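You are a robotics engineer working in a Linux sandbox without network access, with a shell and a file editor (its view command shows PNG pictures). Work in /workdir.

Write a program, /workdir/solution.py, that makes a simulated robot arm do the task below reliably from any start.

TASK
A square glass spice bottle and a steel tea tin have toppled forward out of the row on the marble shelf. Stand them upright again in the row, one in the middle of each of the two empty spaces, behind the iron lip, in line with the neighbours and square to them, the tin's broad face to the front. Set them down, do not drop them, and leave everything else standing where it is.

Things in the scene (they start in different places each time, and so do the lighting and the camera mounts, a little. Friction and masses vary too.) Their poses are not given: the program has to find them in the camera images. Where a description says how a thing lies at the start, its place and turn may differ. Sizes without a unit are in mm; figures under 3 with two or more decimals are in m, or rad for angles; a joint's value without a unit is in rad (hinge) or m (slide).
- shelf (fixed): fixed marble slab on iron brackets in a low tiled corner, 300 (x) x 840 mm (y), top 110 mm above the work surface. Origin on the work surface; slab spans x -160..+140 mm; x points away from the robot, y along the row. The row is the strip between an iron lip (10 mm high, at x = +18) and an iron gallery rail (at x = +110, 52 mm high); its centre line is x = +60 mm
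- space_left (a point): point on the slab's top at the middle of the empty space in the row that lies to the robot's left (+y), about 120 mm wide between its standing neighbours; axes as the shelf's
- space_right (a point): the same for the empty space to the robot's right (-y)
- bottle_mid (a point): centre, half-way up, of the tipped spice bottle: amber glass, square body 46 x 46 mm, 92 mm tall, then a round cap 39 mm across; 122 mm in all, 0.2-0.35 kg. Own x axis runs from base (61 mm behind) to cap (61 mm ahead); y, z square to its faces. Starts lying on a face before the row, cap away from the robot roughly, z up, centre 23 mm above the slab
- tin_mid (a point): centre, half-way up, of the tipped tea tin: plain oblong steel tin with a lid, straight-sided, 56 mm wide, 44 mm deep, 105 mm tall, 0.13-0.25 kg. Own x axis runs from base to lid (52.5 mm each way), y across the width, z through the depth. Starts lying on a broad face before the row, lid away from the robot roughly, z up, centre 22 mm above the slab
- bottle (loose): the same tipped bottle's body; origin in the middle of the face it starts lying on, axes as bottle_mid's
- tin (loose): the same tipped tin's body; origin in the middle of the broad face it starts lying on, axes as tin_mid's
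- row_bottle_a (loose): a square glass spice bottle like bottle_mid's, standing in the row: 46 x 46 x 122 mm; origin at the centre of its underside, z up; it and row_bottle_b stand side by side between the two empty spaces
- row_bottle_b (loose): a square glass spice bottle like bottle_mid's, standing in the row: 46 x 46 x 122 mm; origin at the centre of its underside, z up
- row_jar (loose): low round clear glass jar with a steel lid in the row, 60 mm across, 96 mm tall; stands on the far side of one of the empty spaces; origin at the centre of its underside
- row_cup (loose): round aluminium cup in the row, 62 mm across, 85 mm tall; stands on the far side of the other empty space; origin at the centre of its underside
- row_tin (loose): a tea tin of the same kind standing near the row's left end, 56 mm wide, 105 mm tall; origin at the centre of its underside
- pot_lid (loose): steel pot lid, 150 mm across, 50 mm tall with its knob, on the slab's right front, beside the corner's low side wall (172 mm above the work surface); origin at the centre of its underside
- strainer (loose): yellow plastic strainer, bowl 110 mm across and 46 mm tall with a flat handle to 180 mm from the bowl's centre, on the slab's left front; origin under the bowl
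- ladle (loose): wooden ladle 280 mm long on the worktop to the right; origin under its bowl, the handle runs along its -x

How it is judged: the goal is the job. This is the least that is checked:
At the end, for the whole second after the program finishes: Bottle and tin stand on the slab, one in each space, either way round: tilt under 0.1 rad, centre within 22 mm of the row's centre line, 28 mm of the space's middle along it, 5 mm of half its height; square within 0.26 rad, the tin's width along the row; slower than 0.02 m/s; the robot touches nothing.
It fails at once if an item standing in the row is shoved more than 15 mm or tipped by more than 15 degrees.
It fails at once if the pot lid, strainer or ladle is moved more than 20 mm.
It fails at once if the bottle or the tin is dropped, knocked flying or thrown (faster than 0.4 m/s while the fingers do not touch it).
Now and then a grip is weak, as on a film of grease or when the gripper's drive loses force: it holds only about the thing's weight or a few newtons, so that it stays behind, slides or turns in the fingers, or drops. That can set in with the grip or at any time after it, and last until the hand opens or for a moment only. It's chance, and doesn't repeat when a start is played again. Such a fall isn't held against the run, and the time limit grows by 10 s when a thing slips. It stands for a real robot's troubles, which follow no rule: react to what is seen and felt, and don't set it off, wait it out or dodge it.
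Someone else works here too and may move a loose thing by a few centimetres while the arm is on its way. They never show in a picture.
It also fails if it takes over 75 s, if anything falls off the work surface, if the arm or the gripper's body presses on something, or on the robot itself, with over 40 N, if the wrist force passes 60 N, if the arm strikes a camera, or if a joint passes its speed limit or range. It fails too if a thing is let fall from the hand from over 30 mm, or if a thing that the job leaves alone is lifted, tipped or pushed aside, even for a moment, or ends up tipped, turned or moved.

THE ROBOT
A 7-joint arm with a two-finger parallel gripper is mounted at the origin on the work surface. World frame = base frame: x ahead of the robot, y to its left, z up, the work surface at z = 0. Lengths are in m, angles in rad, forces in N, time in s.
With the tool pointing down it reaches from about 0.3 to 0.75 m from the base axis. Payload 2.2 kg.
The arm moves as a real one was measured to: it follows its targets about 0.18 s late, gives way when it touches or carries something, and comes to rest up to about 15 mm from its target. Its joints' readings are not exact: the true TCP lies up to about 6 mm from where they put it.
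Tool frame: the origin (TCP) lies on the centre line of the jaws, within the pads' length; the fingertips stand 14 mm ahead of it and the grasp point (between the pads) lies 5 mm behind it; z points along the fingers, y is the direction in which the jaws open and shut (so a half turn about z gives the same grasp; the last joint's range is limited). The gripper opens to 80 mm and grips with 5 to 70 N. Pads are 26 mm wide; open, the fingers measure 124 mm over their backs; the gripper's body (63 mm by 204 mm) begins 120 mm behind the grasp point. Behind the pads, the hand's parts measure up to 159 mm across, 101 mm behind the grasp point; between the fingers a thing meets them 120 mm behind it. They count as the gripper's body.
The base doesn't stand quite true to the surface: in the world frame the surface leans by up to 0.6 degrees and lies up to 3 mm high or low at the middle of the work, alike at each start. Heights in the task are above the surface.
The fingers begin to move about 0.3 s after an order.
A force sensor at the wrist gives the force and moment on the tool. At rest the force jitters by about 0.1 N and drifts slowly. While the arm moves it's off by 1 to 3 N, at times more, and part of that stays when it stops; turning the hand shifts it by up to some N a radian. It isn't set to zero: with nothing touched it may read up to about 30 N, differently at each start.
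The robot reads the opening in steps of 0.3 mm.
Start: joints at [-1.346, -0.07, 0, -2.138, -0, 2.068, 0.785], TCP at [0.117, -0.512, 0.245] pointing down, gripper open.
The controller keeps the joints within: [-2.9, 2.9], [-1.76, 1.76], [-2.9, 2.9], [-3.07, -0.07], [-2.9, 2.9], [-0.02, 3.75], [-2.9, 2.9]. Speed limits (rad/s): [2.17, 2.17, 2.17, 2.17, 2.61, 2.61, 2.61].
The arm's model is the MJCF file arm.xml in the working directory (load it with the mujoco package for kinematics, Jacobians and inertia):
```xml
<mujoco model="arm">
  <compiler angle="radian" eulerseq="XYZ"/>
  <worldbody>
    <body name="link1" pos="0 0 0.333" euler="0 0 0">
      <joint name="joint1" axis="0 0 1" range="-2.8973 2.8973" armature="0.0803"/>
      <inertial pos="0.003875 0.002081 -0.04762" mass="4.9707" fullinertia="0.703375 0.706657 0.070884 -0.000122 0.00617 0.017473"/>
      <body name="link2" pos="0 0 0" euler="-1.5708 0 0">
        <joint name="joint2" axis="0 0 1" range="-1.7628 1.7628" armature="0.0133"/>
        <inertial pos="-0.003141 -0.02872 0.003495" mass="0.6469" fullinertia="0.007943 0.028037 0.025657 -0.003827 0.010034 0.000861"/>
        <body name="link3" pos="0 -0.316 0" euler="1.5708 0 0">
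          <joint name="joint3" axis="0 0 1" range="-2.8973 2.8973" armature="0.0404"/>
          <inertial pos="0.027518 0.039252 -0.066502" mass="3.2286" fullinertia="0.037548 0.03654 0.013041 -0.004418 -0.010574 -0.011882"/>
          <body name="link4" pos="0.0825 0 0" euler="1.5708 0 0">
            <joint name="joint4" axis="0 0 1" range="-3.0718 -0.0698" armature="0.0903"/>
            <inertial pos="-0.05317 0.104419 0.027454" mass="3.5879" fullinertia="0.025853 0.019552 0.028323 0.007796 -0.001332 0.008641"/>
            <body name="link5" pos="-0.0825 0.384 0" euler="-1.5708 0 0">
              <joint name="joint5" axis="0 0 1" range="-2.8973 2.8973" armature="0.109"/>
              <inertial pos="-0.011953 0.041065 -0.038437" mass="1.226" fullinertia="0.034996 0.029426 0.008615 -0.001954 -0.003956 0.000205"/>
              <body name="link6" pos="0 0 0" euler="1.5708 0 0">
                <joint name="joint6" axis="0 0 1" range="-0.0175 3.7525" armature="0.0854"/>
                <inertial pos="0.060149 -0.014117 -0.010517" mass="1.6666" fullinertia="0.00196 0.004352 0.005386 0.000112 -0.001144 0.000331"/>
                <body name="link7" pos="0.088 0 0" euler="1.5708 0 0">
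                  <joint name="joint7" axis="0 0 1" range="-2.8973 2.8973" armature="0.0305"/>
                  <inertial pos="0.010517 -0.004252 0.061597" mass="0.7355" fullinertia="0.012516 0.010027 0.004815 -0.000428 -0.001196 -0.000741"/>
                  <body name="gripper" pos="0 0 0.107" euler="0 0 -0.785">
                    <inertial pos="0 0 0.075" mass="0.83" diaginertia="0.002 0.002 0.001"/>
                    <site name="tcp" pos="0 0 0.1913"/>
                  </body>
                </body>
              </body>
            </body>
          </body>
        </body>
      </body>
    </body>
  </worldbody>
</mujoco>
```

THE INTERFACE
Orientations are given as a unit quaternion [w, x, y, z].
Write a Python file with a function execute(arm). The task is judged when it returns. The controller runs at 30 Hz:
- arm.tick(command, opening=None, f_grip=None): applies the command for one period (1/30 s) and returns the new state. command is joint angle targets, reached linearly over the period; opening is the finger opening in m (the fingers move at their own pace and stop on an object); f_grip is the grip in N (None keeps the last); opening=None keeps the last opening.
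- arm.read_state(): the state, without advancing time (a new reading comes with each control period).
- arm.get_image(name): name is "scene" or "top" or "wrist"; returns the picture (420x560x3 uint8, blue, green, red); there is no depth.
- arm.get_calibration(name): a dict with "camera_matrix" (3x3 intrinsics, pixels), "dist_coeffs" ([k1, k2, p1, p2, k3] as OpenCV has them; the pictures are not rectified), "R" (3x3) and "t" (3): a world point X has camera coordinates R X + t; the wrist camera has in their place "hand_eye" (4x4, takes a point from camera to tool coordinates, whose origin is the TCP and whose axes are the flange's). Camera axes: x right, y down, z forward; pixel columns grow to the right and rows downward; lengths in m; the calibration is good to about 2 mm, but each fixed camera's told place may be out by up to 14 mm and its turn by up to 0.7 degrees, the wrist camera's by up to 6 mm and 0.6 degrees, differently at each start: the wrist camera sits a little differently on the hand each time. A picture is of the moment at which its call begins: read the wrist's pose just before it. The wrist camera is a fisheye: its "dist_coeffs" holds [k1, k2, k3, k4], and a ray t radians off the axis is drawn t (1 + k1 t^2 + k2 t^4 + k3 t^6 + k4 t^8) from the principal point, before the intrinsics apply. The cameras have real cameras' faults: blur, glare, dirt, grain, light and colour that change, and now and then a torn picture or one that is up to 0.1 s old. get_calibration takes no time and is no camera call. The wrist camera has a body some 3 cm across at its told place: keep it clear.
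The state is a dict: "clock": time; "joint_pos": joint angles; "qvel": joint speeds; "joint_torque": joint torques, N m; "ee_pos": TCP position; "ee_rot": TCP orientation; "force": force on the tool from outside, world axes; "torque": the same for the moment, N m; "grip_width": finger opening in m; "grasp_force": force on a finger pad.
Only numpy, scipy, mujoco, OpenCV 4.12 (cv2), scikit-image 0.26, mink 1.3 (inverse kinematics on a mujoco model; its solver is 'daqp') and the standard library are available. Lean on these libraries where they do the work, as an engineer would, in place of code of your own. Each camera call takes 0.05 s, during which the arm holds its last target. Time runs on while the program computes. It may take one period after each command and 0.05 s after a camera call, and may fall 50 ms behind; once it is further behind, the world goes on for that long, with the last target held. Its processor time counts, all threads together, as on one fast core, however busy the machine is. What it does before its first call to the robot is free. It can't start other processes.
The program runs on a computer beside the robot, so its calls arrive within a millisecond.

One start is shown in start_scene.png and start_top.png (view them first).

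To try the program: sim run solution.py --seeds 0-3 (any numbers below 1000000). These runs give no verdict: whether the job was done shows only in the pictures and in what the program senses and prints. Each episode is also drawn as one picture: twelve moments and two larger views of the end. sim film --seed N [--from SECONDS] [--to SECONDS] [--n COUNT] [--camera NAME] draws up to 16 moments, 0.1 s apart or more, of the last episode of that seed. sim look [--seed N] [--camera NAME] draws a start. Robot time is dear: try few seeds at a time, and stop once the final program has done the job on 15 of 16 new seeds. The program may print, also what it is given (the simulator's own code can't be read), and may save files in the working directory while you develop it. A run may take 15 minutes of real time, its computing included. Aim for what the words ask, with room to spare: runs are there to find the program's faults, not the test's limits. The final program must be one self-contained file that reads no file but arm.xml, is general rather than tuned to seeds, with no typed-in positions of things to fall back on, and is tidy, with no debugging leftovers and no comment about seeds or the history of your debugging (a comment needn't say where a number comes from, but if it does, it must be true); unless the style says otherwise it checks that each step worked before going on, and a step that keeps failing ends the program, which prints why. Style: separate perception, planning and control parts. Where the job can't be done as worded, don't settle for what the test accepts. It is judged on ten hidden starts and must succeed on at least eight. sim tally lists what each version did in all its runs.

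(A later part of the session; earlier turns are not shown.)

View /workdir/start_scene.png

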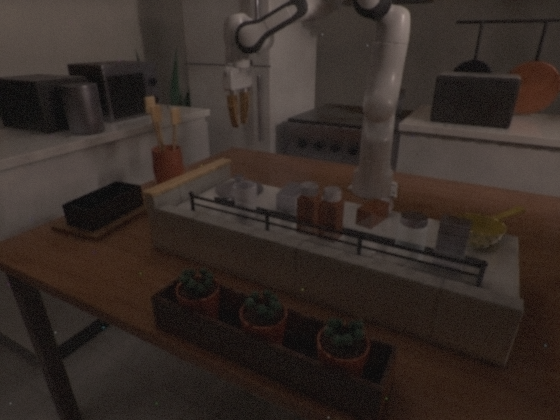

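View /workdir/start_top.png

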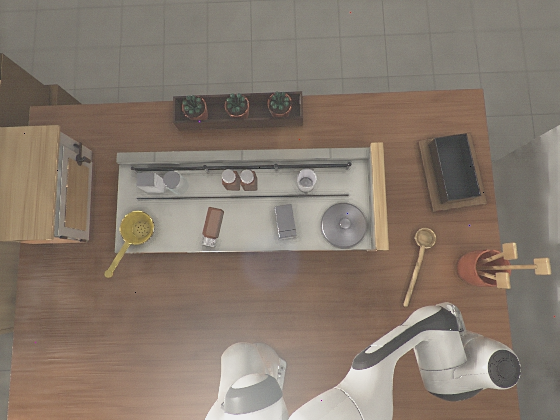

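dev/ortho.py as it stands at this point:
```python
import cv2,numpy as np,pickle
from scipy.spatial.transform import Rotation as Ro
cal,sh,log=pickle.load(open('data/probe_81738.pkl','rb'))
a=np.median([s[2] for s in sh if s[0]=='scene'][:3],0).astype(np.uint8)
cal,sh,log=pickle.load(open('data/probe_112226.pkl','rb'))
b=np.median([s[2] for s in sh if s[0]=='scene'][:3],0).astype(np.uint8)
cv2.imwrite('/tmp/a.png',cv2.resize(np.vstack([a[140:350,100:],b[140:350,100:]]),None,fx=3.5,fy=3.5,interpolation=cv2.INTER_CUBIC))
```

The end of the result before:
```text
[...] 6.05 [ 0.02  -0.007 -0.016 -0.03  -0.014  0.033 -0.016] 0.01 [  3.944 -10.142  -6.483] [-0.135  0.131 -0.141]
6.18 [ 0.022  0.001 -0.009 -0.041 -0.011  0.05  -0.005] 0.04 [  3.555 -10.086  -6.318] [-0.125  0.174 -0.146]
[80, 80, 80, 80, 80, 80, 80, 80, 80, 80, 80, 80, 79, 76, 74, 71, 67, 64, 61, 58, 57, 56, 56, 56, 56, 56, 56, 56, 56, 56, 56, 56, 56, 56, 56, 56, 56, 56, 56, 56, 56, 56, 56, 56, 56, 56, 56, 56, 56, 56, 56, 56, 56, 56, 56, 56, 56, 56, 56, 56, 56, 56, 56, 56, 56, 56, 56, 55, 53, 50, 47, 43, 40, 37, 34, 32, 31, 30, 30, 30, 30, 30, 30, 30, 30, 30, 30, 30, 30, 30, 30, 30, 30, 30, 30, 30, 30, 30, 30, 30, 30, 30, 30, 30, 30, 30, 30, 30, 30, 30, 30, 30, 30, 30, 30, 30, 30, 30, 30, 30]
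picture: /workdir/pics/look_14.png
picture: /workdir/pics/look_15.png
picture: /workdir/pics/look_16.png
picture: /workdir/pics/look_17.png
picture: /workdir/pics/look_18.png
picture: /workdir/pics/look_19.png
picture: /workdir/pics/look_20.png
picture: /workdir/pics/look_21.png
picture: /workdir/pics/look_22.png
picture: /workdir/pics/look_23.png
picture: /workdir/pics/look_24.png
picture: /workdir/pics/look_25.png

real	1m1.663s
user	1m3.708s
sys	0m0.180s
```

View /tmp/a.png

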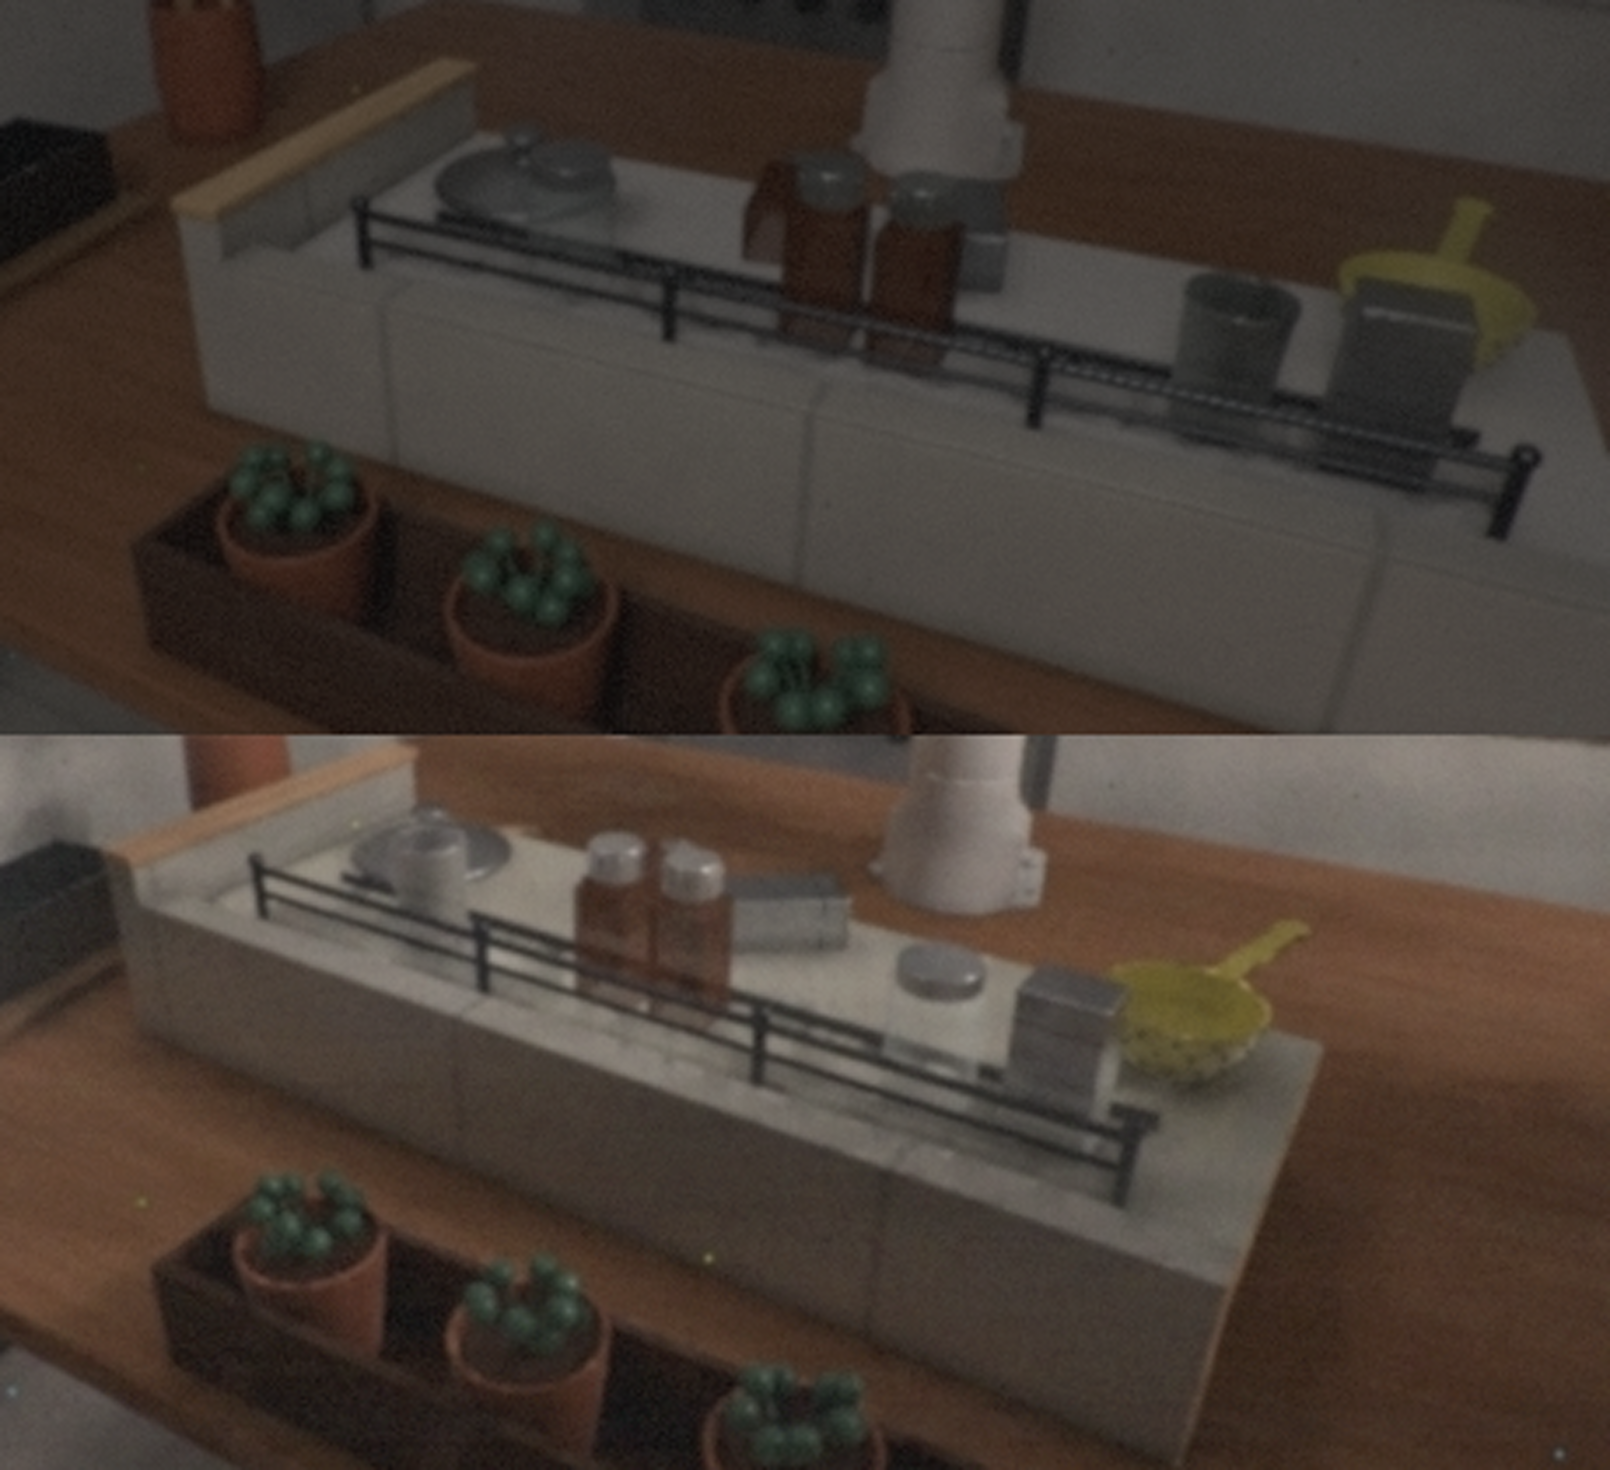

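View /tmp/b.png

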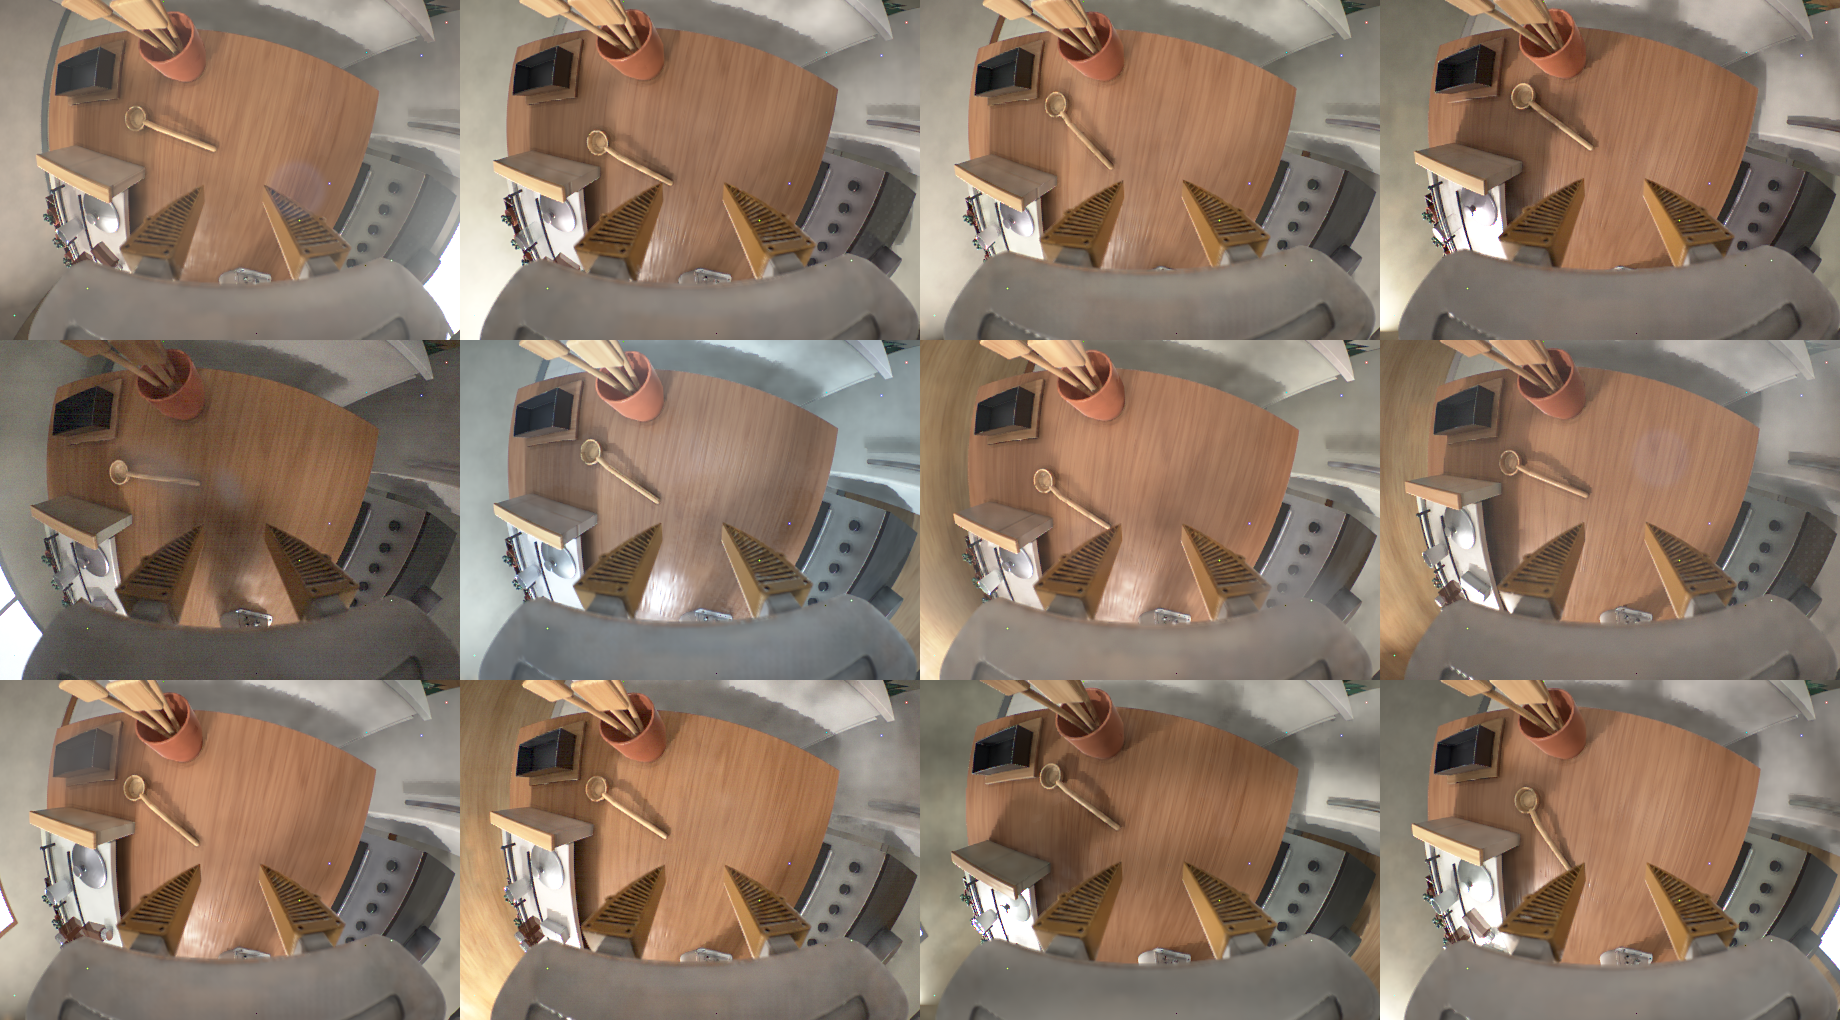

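```bash
cd /workdir; cat > dev/p0_common.py <<'E'
"""Stand a toppled spice bottle and tea tin back in the row on the shelf.

Geometry    shapes of the shelf, the things and the hand.
Perception  fits those shapes' edges to the pictures of all three cameras.
Planning    picks a slanted grasp that the arm reaches both with the thing lying and with it
            standing, and finds collision-free joint paths.
Control     follows the paths, works the fingers and watches the forces.
Task        runs the steps, checks each one and starts a thing over when a step fails.

Poses are 4x4 matrices. Unless said otherwise they are in the shelf's axes, with z = 0 on the
slab's top. A thing's own frame is at its centre, with z from base to top and y across its width.
"""
import copy
import itertools
from collections import deque
from dataclasses import dataclass

import cv2
import mink
import mujoco
import numpy as np
from scipy.interpolate import CubicSpline
from scipy.ndimage import gaussian_filter1d
from scipy.spatial import cKDTree
from scipy.spatial.transform import Rotation

# ======================================================================================
# Geometry
# ======================================================================================

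X, Y, Z = np.eye(3)
SLAB_HEIGHT = 0.110
SLAB_FRONT, SLAB_BACK, SLAB_END = -0.160, 0.140, 0.420
LIP_X, ROW_X, RAIL_X = 0.018, 0.060, 0.110
SPACE_WIDTH = 0.120
MAX_OPENING = 0.080
FINGERTIP = 0.014  # ahead of the TCP
GRASP_POINT = -0.005


class StepFailed(Exception):
    """A step did not work; the message says why."""


def pose(position=(0, 0, 0), rotvec=(0, 0, 0)):
    T = np.eye(4)
    T[:3, :3] = cv2.Rodrigues(np.array(rotvec, float))[0]
    T[:3, 3] = position
    return T


def inverse(T):
    return np.linalg.inv(T)


def transform(T, points):
    """Points (n, 3) moved by a pose, or by each of a stack of poses."""
    return points @ np.swapaxes(T[..., :3, :3], -1, -2) + T[..., None, :3, 3]


def turn_between(A, B):
    """Rotation vector that takes A's orientation to B's."""
    return Rotation.from_matrix(B[:3, :3] @ A[:3, :3].T).as_rotvec()


def difference(A, B):
    """Distance and angle between two poses."""
    return np.linalg.norm(A[:3, 3] - B[:3, 3]), np.linalg.norm(turn_between(A, B))


def moved(T, shift=(0, 0, 0), rotvec=(0, 0, 0)):
    """T turned about its own origin and shifted, both in the outer frame's axes."""
    result = pose(rotvec=rotvec) @ T
    result[:3, 3] = T[:3, 3] + shift
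    return result


def tilt(T):
    return np.arccos(np.clip(T[2, 2], -1, 1))


def steps(reach, step):
    """Evenly spaced values from -reach to reach, zero among them."""
    count = int(round(reach / step))
    return step * np.arange(-count, count + 1)


def grid(xs, ys, zs=(0.0,)):
    return np.array(list(itertools.product(xs, ys, zs)), float)


def ring(radius, z, count=16):
    angles = np.linspace(0, 2 * np.pi, count, endpoint=False)
    return np.c_[radius * np.cos(angles), radius * np.sin(angles), np.full(count, z)]


def drum(radius, z0, z1):
    return np.vstack([ring(radius, z0), ring(radius, z1)])


# An edge sample is a row: point, tangent, the normals of the two faces that meet there, kind.
POINT, TANGENT, FACE_A, FACE_B, KIND = slice(0, 3), slice(3, 6), slice(6, 9), slice(9, 12), 12
CREASE, OUTLINE, DARK_LINE = 0, 1, 2  # an OUTLINE shows only where it bounds the silhouette


def line_edges(a, b, kind, face_a=Z, face_b=-Z, spacing=0.008):
    a, b = np.array(a, float), np.array(b, float)
    length = np.linalg.norm(b - a)
    count = max(2, int(round(length / spacing)))
    points = a + np.outer((np.arange(count) + 0.5) / count, b - a)
    return np.c_[points, np.tile(np.r_[(b - a) / length, face_a, face_b, kind], (count, 1))]


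def box_edges(half, centre, kind):
    axes, edges = np.eye(3), []
    for i, sign_j, sign_k in itertools.product(range(3), (-1, 1), (-1, 1)):
        face_a, face_b = sign_j * axes[(i + 1) % 3], sign_k * axes[(i + 2) % 3]
        middle, along = centre + (face_a + face_b) * half, axes[i] * half
        edges.append(line_edges(middle - along, middle + along, kind, face_a, face_b))
    return np.vstack(edges)


def rim_edges(radius, z, face=Z):
    outward = ring(1.0, 0.0, int(2 * np.pi * radius / 0.008))
    return np.c_[radius * outward + z * Z, np.cross(Z, outward), outward,
                 np.tile(np.r_[face, CREASE], (len(outward), 1))]


def flank_edges(radius, z0, z1):
    outward = ring(1.0, 0.0, 24)
    return np.vstack([line_edges(radius * outward[i] + z0 * Z, radius * outward[i] + z1 * Z,
                                 OUTLINE, outward[i - 1], outward[i + 1], 0.012)
                      for i in range(0, 24, 2)])


def placed_edges(T, edges):
    directions = (edges[:, 3:12].reshape(-1, 3) @ T[:3, :3].T).reshape(-1, 9)
    return np.c_[transform(T, edges[:, POINT]), directions, edges[:, KIND]]


@dataclass
class Shape:
    half: np.ndarray  # half of the overall size
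    edges: np.ndarray  # what the cameras see of it
    hulls: list  # the corners of its convex parts

    def lowest(self, T):
        return transform(T, np.vstack(self.hulls))[:, 2].min()


def bottle_shape():
    side, top, shoulder, cap = 0.023, 0.061, 0.031, 0.0195
    body = box_edges(np.array([side, side, 0.046]), (shoulder - 0.046) * Z, OUTLINE)
    return Shape(np.array([side, side, top]),
                 np.vstack([body, rim_edges(cap, top), flank_edges(cap, shoulder + 0.006, top)]),
                 [grid((-side, side), (-side, side), (-top, shoulder)), drum(cap, shoulder, top)])


def tin_shape():
    half, lid_seam = np.array([0.022, 0.028, 0.0525]), 0.031
    edges = [box_edges(half, np.zeros(3), CREASE)]
    for face, along in ((X, Y), (-X, Y), (Y, X), (-Y, X)):
        middle = face * half + lid_seam * Z
        edges.append(line_edges(middle - 0.8 * along * half, middle + 0.8 * along * half,
                                DARK_LINE, face, face))
    return Shape(half, np.vstack(edges), [grid(*zip(-half, half))])


def round_shape(radius, height, *edges):
    return Shape(np.array([radius, radius, height / 2]), np.vstack(edges),
                 [drum(radius, -height / 2, height / 2)])


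def strainer_shape():
    handle = [line_edges((0.06, y, 0.022), (0.165, y, 0.022), CREASE) for y in (-0.009, 0.009)]
    shape = round_shape(0.055, 0.046, rim_edges(0.055, 0.023), *handle)
    shape.hulls.append(grid((0.05, 0.185), (-0.014, 0.014), (0.012, 0.028)))
    return shape


def shelf_shape():
    iron_end, wall_back, wall_top, floor = 0.350, 0.170, 0.015, -SLAB_HEIGHT
    side_in, side_out, side_top = -0.424, -0.460, 0.062
    lines = [
        ((SLAB_FRONT, -SLAB_END, 0), (SLAB_FRONT, SLAB_END, 0), CREASE),
        ((SLAB_FRONT, SLAB_END, 0), (SLAB_BACK, SLAB_END, 0), CREASE),
        ((LIP_X, -iron_end, 0.005), (LIP_X, iron_end, 0.005), DARK_LINE),
        ((RAIL_X, -iron_end, 0.050), (RAIL_X, iron_end, 0.050), DARK_LINE),
        ((RAIL_X, -iron_end, 0.027), (RAIL_X, iron_end, 0.027), DARK_LINE),
        ((wall_back, -SLAB_END, wall_top), (wall_back, SLAB_END, wall_top), CREASE),
        ((wall_back, -SLAB_END, floor), (wall_back, SLAB_END, floor), CREASE, X, X),
        ((SLAB_FRONT, side_in, side_top), (wall_back, side_in, side_top), CREASE),
        ((SLAB_FRONT, side_out, side_top), (wall_back, side_out, side_top), CREASE),
    ]
    posts = [line_edges((RAIL_X, y, 0.008), (RAIL_X, y, 0.048), DARK_LINE, spacing=0.005)
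             for y in np.linspace(-iron_end, iron_end, 4)]
    row = (-iron_end - 0.007, iron_end + 0.007)
    hulls = [grid((SLAB_FRONT, SLAB_BACK), (-SLAB_END, SLAB_END), (floor, 0)),
             grid((LIP_X - 0.003, LIP_X + 0.003), row, (0, 0.010)),
             grid((RAIL_X - 0.006, RAIL_X + 0.006), row, (0, 0.062)),
             grid((SLAB_BACK, wall_back), (-SLAB_END, SLAB_END), (floor, wall_top)),
             grid((SLAB_FRONT - 0.005, wall_back), (side_out, -SLAB_END), (floor, side_top))]
    edges = np.vstack([line_edges(*line, spacing=0.012) for line in lines] + posts)
    return Shape(np.array([0.150, SLAB_END, SLAB_HEIGHT / 2]), edges, hulls)


def hand_shape(opening):
    """The two wedge-shaped fingers and the gripper's body, in the tool frame."""
    side, root, thick = 0.013, -0.110, 0.038
    edges, hulls = [], []
    for sign in (-1, 1):
        inner = sign * opening / 2
        tip, back = inner + sign * 0.002, inner + sign * thick
        lines = [((side, inner, FINGERTIP), (side, inner, root)),
                 ((-side, inner, FINGERTIP), (-side, inner, root)),
                 ((side, tip, FINGERTIP), (side, back, root)),
                 ((side, inner, FINGERTIP), (-side, inner, FINGERTIP)),
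                 ((side, back, root), (0, back, root))]
        edges += [line_edges(a, b, CREASE, spacing=0.004) for a, b in lines]
        edges.append(line_edges((side, inner, root), (side, back, root), CREASE, spacing=0.002))
        hulls.append(np.vstack([grid((-side, side), (inner, inner + sign * 0.008), [FINGERTIP]),
                                grid((-side, side), (inner, back + sign * 0.002), [root])]))
    hulls.append(grid((-0.0315, 0.0315), (-0.102, 0.102), (-0.195, GRASP_POINT - 0.120)))
    return Shape(np.array([0.0315, 0.102, 0.1]), np.vstack(edges), hulls)


SHELF = shelf_shape()
SHAPES = {
    "bottle": bottle_shape(),
    "tin": tin_shape(),
    "left bottle": bottle_shape(),
    "right bottle": bottle_shape(),
    "row tin": tin_shape(),
    "jar": round_shape(0.030, 0.096, rim_edges(0.029, 0.048), flank_edges(0.029, 0.034, 0.048)),
    "cup": round_shape(0.031, 0.085, rim_edges(0.031, 0.0425), flank_edges(0.030, -0.03, 0.04)),
    "pot lid": round_shape(0.075, 0.050, rim_edges(0.075, -0.022)),
    "strainer": strainer_shape(),
}
TOPPLED = ("bottle", "tin")
E
cat > dev/p1_view.py <<'E'


# ======================================================================================
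# Perception
# ======================================================================================

class Camera:
    """A camera's lens, and its mount: its pose on the tool (wrist) or in the robot's frame."""

    def __init__(self, calibration):
        self.matrix = np.array(calibration["camera_matrix"])
        self.distortion = np.array(calibration["dist_coeffs"])
        self.fisheye = "hand_eye" in calibration
        if self.fisheye:
            self.mount = np.array(calibration["hand_eye"])
        else:
            self.mount = inverse(np.r_[np.c_[calibration["R"], calibration["t"]], [[0, 0, 0, 1]]])

    def project(self, points):
        """Pixels, as column + i row, of points of any array shape in camera coordinates.

        OpenCV's projections also work out Jacobians, which is too slow for the searches.
        """
        k, K = self.distortion, self.matrix
        across, depth = points[..., 0] + 1j * points[..., 1], points[..., 2]
        if self.fisheye:
            radius = np.abs(across) + 1e-9
            angle = np.arctan2(radius, depth)
            ray = across * (angle * np.polyval([*k[::-1], 1], angle ** 2) / radius)
        else:
            ray = across / np.maximum(depth, 0.05)
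            ray = ray * np.polyval([k[4], k[1], k[0], 1], np.abs(ray) ** 2)
        return K[0, 0] * ray.real + K[0, 2] + 1j * (K[1, 1] * ray.imag + K[1, 2])


def blur(image, sigma):
    return cv2.GaussianBlur(image, (0, 0), sigma)


def edge_features(image):
    """Maps of the edges and of the thin dark lines in a picture, side by side.

    Each pixel holds a 2-vector at twice the angle of the feature's normal. Its length is the
    feature's strength against the contrast nearby, so that the exposure hardly matters.
    """
    mix = np.array([[0.33, 0.34, 0.33], [-0.6, 0.0, 0.6]], np.float32)  # brightness, warmth
    smooth = blur(cv2.transform(image, mix), 0.6)
    gx, gy = (cv2.Scharr(smooth, -1, *order, scale=1 / 32) for order in ((1, 0), (0, 1)))
    xx, yy, xy = (p[..., 0] + p[..., 1] for p in (gx * gx, gy * gy, gx * gy))
    grain = 3 * float(np.median((xx + yy)[::4, ::4])) + 0.5
    contrast = 2 * blur(xx + yy, 2.0) + grain
    edges = cv2.merge([(xx - yy) / contrast, 2 * xy / contrast])

    grey = blur(smooth[..., 0], 0.8)
    xx, yy, xy = (cv2.Sobel(grey, -1, *order, scale=1 / 4) for order in ((2, 0), (0, 2), (1, 1)))
    curvature = xx + yy
    darkness = np.maximum(curvature, 0) / (2.5 * blur(curvature ** 2, 2.5) + 0.3 * grain)
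    return np.hstack([edges, cv2.merge([(xx - yy) * darkness, 2 * xy * darkness])])


class View:
    """One picture, the pose it was taken from, and which of its pixels may be used."""

    def __init__(self, camera, frames, camera_pose):
        self.camera, self.pose = camera, camera_pose
        a, b, c = frames  # the median of three drops a torn frame and some of the grain
        self.image = cv2.max(cv2.min(a, b), cv2.min(cv2.max(a, b), c)).astype(np.float32)
        self.features = edge_features(self.image)
        self.usable = np.zeros(self.image.shape[:2], np.uint8)
        self.usable[4:-4, 4:-4] = 1

    def seen_from(self, camera_pose):
        view = copy.copy(self)
        view.pose = camera_pose
        return view

    def pixels(self, points):
        return self.camera.project(transform(inverse(self.pose), points))

    def silhouette(self, hulls, grow=0):
        mask = np.zeros_like(self.usable)
        for hull in hulls:
            between = (hull[:, None] + hull[None]).reshape(-1, 3) / 2  # a fisheye bends edges
            pixels = self.pixels(between)
            outline = cv2.convexHull(np.c_[pixels.real, pixels.imag].round().astype(np.int32))
            cv2.fillConvexPoly(mask, outline, 1)
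        return cv2.dilate(mask, None, iterations=grow) if grow else mask

    def without(self, hulls, grow=1):
        """This view with the pixels of some convex parts left out."""
        view = copy.copy(self)
        view.usable = self.usable & (1 - self.silhouette(hulls, grow))
        return view

    def is_usable(self, pixels):
        rows, columns = self.usable.shape
        return self.usable[np.clip(pixels.imag.round().astype(int), 0, rows - 1),
                           np.clip(pixels.real.round().astype(int), 0, columns - 1)]

    def draw(self, edges, poses):
        """Pixel, image normal and weight (0 if it faces away) of each edge sample at each pose."""
        to_camera = inverse(self.pose) @ poses
        points = transform(to_camera, edges[:, POINT])
        pixels = self.camera.project(points)
        ahead = transform(to_camera, edges[:, POINT] + 0.001 * edges[:, TANGENT])
        tangent = self.camera.project(ahead) - pixels
        length = np.abs(tangent) + 1e-9
        eye = inverse(to_camera)[..., :3, 3]
        a, b = (eye @ edges[:, face].T > np.sum(edges[:, POINT] * edges[:, face], axis=1)
                for face in (FACE_A, FACE_B))
        visible = np.where(edges[:, KIND] == OUTLINE, a ^ b, a | b)
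        return pixels, 1j * tangent / length, visible * length

    def response(self, kinds, pixels, normals, offsets):
        """How well the picture matches each sample when it is moved along its normal."""
        at = (pixels + self.usable.shape[1] * (kinds == DARK_LINE))[:, None] \
            + normals[:, None] * offsets
        found = cv2.remap(self.features, at.real.astype(np.float32), at.imag.astype(np.float32),
                          cv2.INTER_CUBIC)
        return (found.view(np.complex64)[..., 0] * np.conj(normals ** 2)[:, None]).real


def match(edges, T, views):
    """Mean edge response of a shape at a pose: about 0 for nothing, up to about 1."""
    total, seen = 0.0, 0.0
    for view in views:
        pixels, normals, weights = view.draw(edges, T)
        weights = weights * view.is_usable(pixels) / (weights.sum() + 1e-9)
        response = view.response(edges[:, KIND], pixels, normals, steps(0.5, 0.5))
        total += weights @ response.max(axis=1)
        seen += weights.sum()
    return total / max(seen, 0.6 * len(views))


def search(edges, poses, shifts, views, count):
    """The best few distinct poses among all the given poses moved by all the given shifts."""
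    poses = np.array(poses)
    scores = np.zeros((len(poses), len(shifts)), np.float32)
    for view in views:
        columns = view.usable.shape[1]
        features = cv2.copyTo(view.features, np.tile(view.usable, 2))
        features = blur(features, 1.4 if view.camera.fisheye else 0.9).view(np.complex64).ravel()

        def index(pixels):
            return (pixels.imag.round() * 2 * columns + pixels.real.round()).astype(np.int32)

        pixels, normals, weights = view.draw(edges, poses)
        weights = weights / (weights.sum(axis=1, keepdims=True) + 1e-9)
        templates = (weights * np.conj(normals ** 2)).astype(np.complex64)
        samples = index(pixels + columns * (edges[:, KIND] == DARK_LINE))
        centres = poses[:, None, :3, 3]
        offsets = index(view.pixels(centres + shifts) - view.pixels(centres))
        for i, visible in enumerate(weights > 0):
            found = features.take(offsets[i][:, None] + samples[i, visible], mode="clip")
            scores[i] += np.einsum("ij,j->i", found, templates[i, visible]).real

    centres, best = poses[:, None, :3, 3] + shifts, []
    while len(best) < count and np.isfinite(scores.max()):
        i, j = np.unravel_index(scores.argmax(), scores.shape)
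        best.append(moved(poses[i], shifts[j]))
        alike = np.sum(poses[:, :3, :3] * poses[i, :3, :3], axis=(1, 2)) > 1 + 2 * np.cos(0.25)
        near = np.linalg.norm(centres[alike] - centres[i, j], axis=-1) < 0.011
        scores[alike] = np.where(near, -np.inf, scores[alike])
    return best


def refine(edges, T, views, spread, frame=None, reaches=(3.0, 2.0, 1.5, 1.0)):
    """Pull a pose onto the nearest edges in the views, by robust Gauss-Newton steps.

    `spread` is how far it is expected to be off: three shifts and three turns in `frame`
    (by default at the pose's origin, with the outer axes). A zero holds that one fixed.
    """
    frame = pose(T[:3, 3]) if frame is None else frame
    spread, start, change = np.array(spread), inverse(frame) @ T, np.zeros(6)
    axes = frame[:3, :3].T
    for reach in reaches:
        offsets, rows = steps(2 * reach, 0.25), []
        for view in views:
            pixels, normals, weights = view.draw(edges, T)
            keep = weights * view.is_usable(pixels) > 0.2 * weights.mean()
            if not keep.any():
                continue
            pixels, normals = pixels[keep], normals[keep]
            response = view.response(edges[keep, KIND], pixels, normals, offsets)
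            inner = response[:, 1:-1]
            peaks = inner * ((inner >= response[:, :-2]) & (inner >= response[:, 2:]) & (inner > 0))
            peaks = peaks * np.exp(-0.5 * (offsets[1:-1] / reach) ** 2)
            points = transform(T, edges[keep, POINT])
            motions = np.concatenate([np.broadcast_to(axes[:, None], (3, *points.shape)),
                                      np.cross(axes[:, None], points - frame[:3, 3])])
            slopes = ((view.pixels(points + 1e-4 * motions) - pixels) / normals).real.T / 1e-4
            rows.append(np.c_[slopes * spread, offsets[1 + peaks.argmax(1)], peaks.max(1)])
        if not rows:
            break
        rows = np.vstack(rows)
        slopes, misses, strengths = rows[:, :6], rows[:, 6], np.minimum(rows[:, 7], 0.7)
        step = np.zeros(6)
        for scale in (reach, 0.5 * reach, 0.5 * reach):
            weighted = slopes.T * strengths / (1 + ((misses - slopes @ step) / scale) ** 2)
            step = np.linalg.solve(weighted @ slopes + np.eye(6), weighted @ misses - change)
        change += step
        T = frame @ pose(*np.split(change * spread, 2)) @ start
    return T


def best_fit(edges, candidates, views, spread, frame=None):
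    """The best of some candidate poses after refining each, and its match."""
    fits = [refine(edges, T, views, spread, frame) for T in candidates]
    return max(((T, match(edges, T, views)) for T in fits), key=lambda fit: fit[1])
E
cat > dev/util.py <<'E'
import pickle,glob,time,sys,os
os.environ['OPENBLAS_NUM_THREADS']='1'
for f in sorted(glob.glob('/workdir/dev/p[0-9]_*.py')): exec(compile(open(f).read(),f,'exec'))
np.set_printoptions(precision=3,suppress=True,linewidth=170)
def tool(s):
    T=np.eye(4);T[:3,:3]=Rotation.from_quat(s['ee_rot'],scalar_first=True).as_matrix();T[:3,3]=s['ee_pos'];return T
def overlay(v,items,k=3,crop=None):
    im=v.image*min(2.5,230/np.percentile(v.image,97))
    im=cv2.resize(np.clip(im,0,255).astype(np.uint8),None,fx=k,fy=k,interpolation=cv2.INTER_CUBIC)
    for e,T in items:
        p,n,w=v.draw(e,T)
        for a,b,c,u in zip(p,w,e[:,KIND],v.is_usable(p)):
            if b>0 and abs(a)<2000: cv2.circle(im,(int((a.real+.5)*k),int((a.imag+.5)*k)),1,((0,0,255) if c==2 else (0,255,0)) if u else (255,0,0),-1)
    if crop: im=im[int(crop[0]*k):int(crop[1]*k),int(crop[2]*k):int(crop[3]*k)]
    return im
def tile(c,n):
    c=c+[c[0]*0]*(-len(c)%n); return np.vstack([np.hstack(c[i:i+n]) for i in range(0,len(c),n)])
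def vec(T): return np.r_[T[:3,3]*1000,np.degrees(turn_between(np.eye(4),T))].round(1)
E
cat > dev/t1.py <<'E'
from util import *
out=[];allv=[]
for f in ['112226','81738']:
    cal,sh,log=pickle.load(open(f'data/probe_{f}.pkl','rb'))
    cams={n:Camera(c) for n,c in cal.items()}
    t=time.time()
    top=View(cams['top'],[s[2] for s in sh[:3]],cams['top'].mount);print(time.time()-t)
    c=search(SHELF.edges,[pose((.52,0,.11),a*Z) for a in steps(.2,.015)],grid(steps(.1,.005),steps(.25,.008)),[top],3);print(time.time()-t)
    T,sc=best_fit(SHELF.edges,c,[top],[.02,.02,.008,.005,.005,.03]);print(time.time()-t,vec(T),sc)
    top.pose=inverse(T)@top.pose;vs=[top]
    for v in [View(cams['scene'],[s[2] for s in sh[3:6]],inverse(T)@cams['scene'].mount)]+[View(cams['wrist'],[sh[i][2]]*3,inverse(T)@tool(sh[i][1])@cams['wrist'].mount) for i in (7,11,15,19,23)]:
        c=search(SHELF.edges,[pose(p) for p in grid(steps(.03,.005),steps(.03,.005))],np.zeros((1,3)),[v],3)
        D,sc=best_fit(SHELF.edges,c,[v],[.01]*3+[.01]*3,v.pose);print(vec(D),sc);v.pose=inverse(D)@v.pose;vs.append(v)
    out+=[overlay(v,[(SHELF.edges,np.eye(4))],2,(100,350,60,560)) for v in (vs[0],vs[1],vs[3])];allv+=vs
cv2.imwrite('/tmp/a.png',tile([out[i] for i in (0,3,1,4,2,5)],2))
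out=[];hv=[]
for i in [5]+list(range(14,26)):
    v=View(cams['wrist'],[cv2.imread(f'pics/look_{i}.png')]*3,cams['wrist'].mount);e=hand_shape(.08).edges
    c=search(e,[pose(p) for p in grid(*[steps(.006,.002)]*3)],np.zeros((1,3)),[v],1)
    D,sc=best_fit(e,c,[v],[.004]*3+[.005]*3,v.pose);print(vec(inverse(v.pose)@inverse(D)@v.pose),sc)
    out.append(overlay(v,[(e,D)],3,(210,335,150,420)))
cv2.imwrite('/tmp/b.png',tile(out[:8],2))
E
python3 dev/t1.py
```

View /tmp/a.png

View /tmp/b.png

```text
0.03317713737487793
0.3597140312194824
0.38945722579956055 [525.  -46.  109.6  -0.1  -0.   -3.8] 0.9405733377475689
[-21.9  -8.1   6.8   0.    0.8   0.2] 0.6544285832031737
[-15.1  -2.1   9.4  -0.7  -1.4   0.9] 0.8469637575920742
[-13.9  44.8   7.3  -0.4  -1.    1.1] 0.6992816761706541
[ -9.9 -18.9   5.1  -0.5  -0.2   1.1] 0.6647091471931204
[ -6.6 -15.    6.3  -0.6  -0.4   1.1] 0.7095837606857034
[ -4.9 -17.4  10.2  -0.4  -0.6   0.9] 0.8332423527122146
0.017882108688354492
0.2568180561065674
0.28626132011413574 [525.7 143.4 113.2   0.1  -0.1   3.1] 0.8723620783357205
[ 31.4 -31.6  -2.9  -0.9  -0.7   1. ] 0.5094105350512212
[  2.  -26.8  -1.9  -1.1  -0.8   0.7] 0.845424087509517
[ 2.1 14.  -3.  -1.1 -1.6  0.8] 0.6889162427946594
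[  5.8 -26.6  -0.7  -0.8  -1.    0.7] 0.6771658012570805
[  9.3 -28.3   1.   -0.7  -0.8   0.7] 0.6570728267154435
[ 11.7 -33.6  -3.3  -1.3  -0.3   0.5] 0.7482180931551845
[-0.8 -0.6 -9.9  0.1  0.3  0.3] 0.6509271685244115
[ 1.4 -4.3 -1.7 -0.  -0.1  0.1] 0.6193680934735044
[ 0.8  2.6 -8.3  0.1  0.3  0.1] 0.6834141816435625
[ 1.2  2.4 -4.8  0.1  0.1  0.2] 0.6439380545177038
[-0.2  4.6 -1.3 -0.1  0.  -0.2] 0.675673037768282
[-0.6  2.9 -4.  -0.1  0.1  0.2] 0.5721515209415162
[ 3.1 -0.6  0.4  0.   0.   0.1] 0.6308531732639758
[ 4.1 -1.9  0.3 -0.  -0.1 -0.2] 0.5882059527296299
[-0.7  2.3 -8.1 -0.   0.   0.1] 0.6825585590405835
[ 5.1 -2.4 -3.9  0.   0.2  0.2] 0.6296412093610407
[ 0.4 -4.2 -3.4  0.  -0.2 -0. ] 0.6374282114345756
[ 1.5  4.3 -5.5  0.1  0.2  0.1] 0.6990634541307033
[-1.3  1.9 -7.2 -0.  -0.1 -0.1] 0.6515901824832343
```

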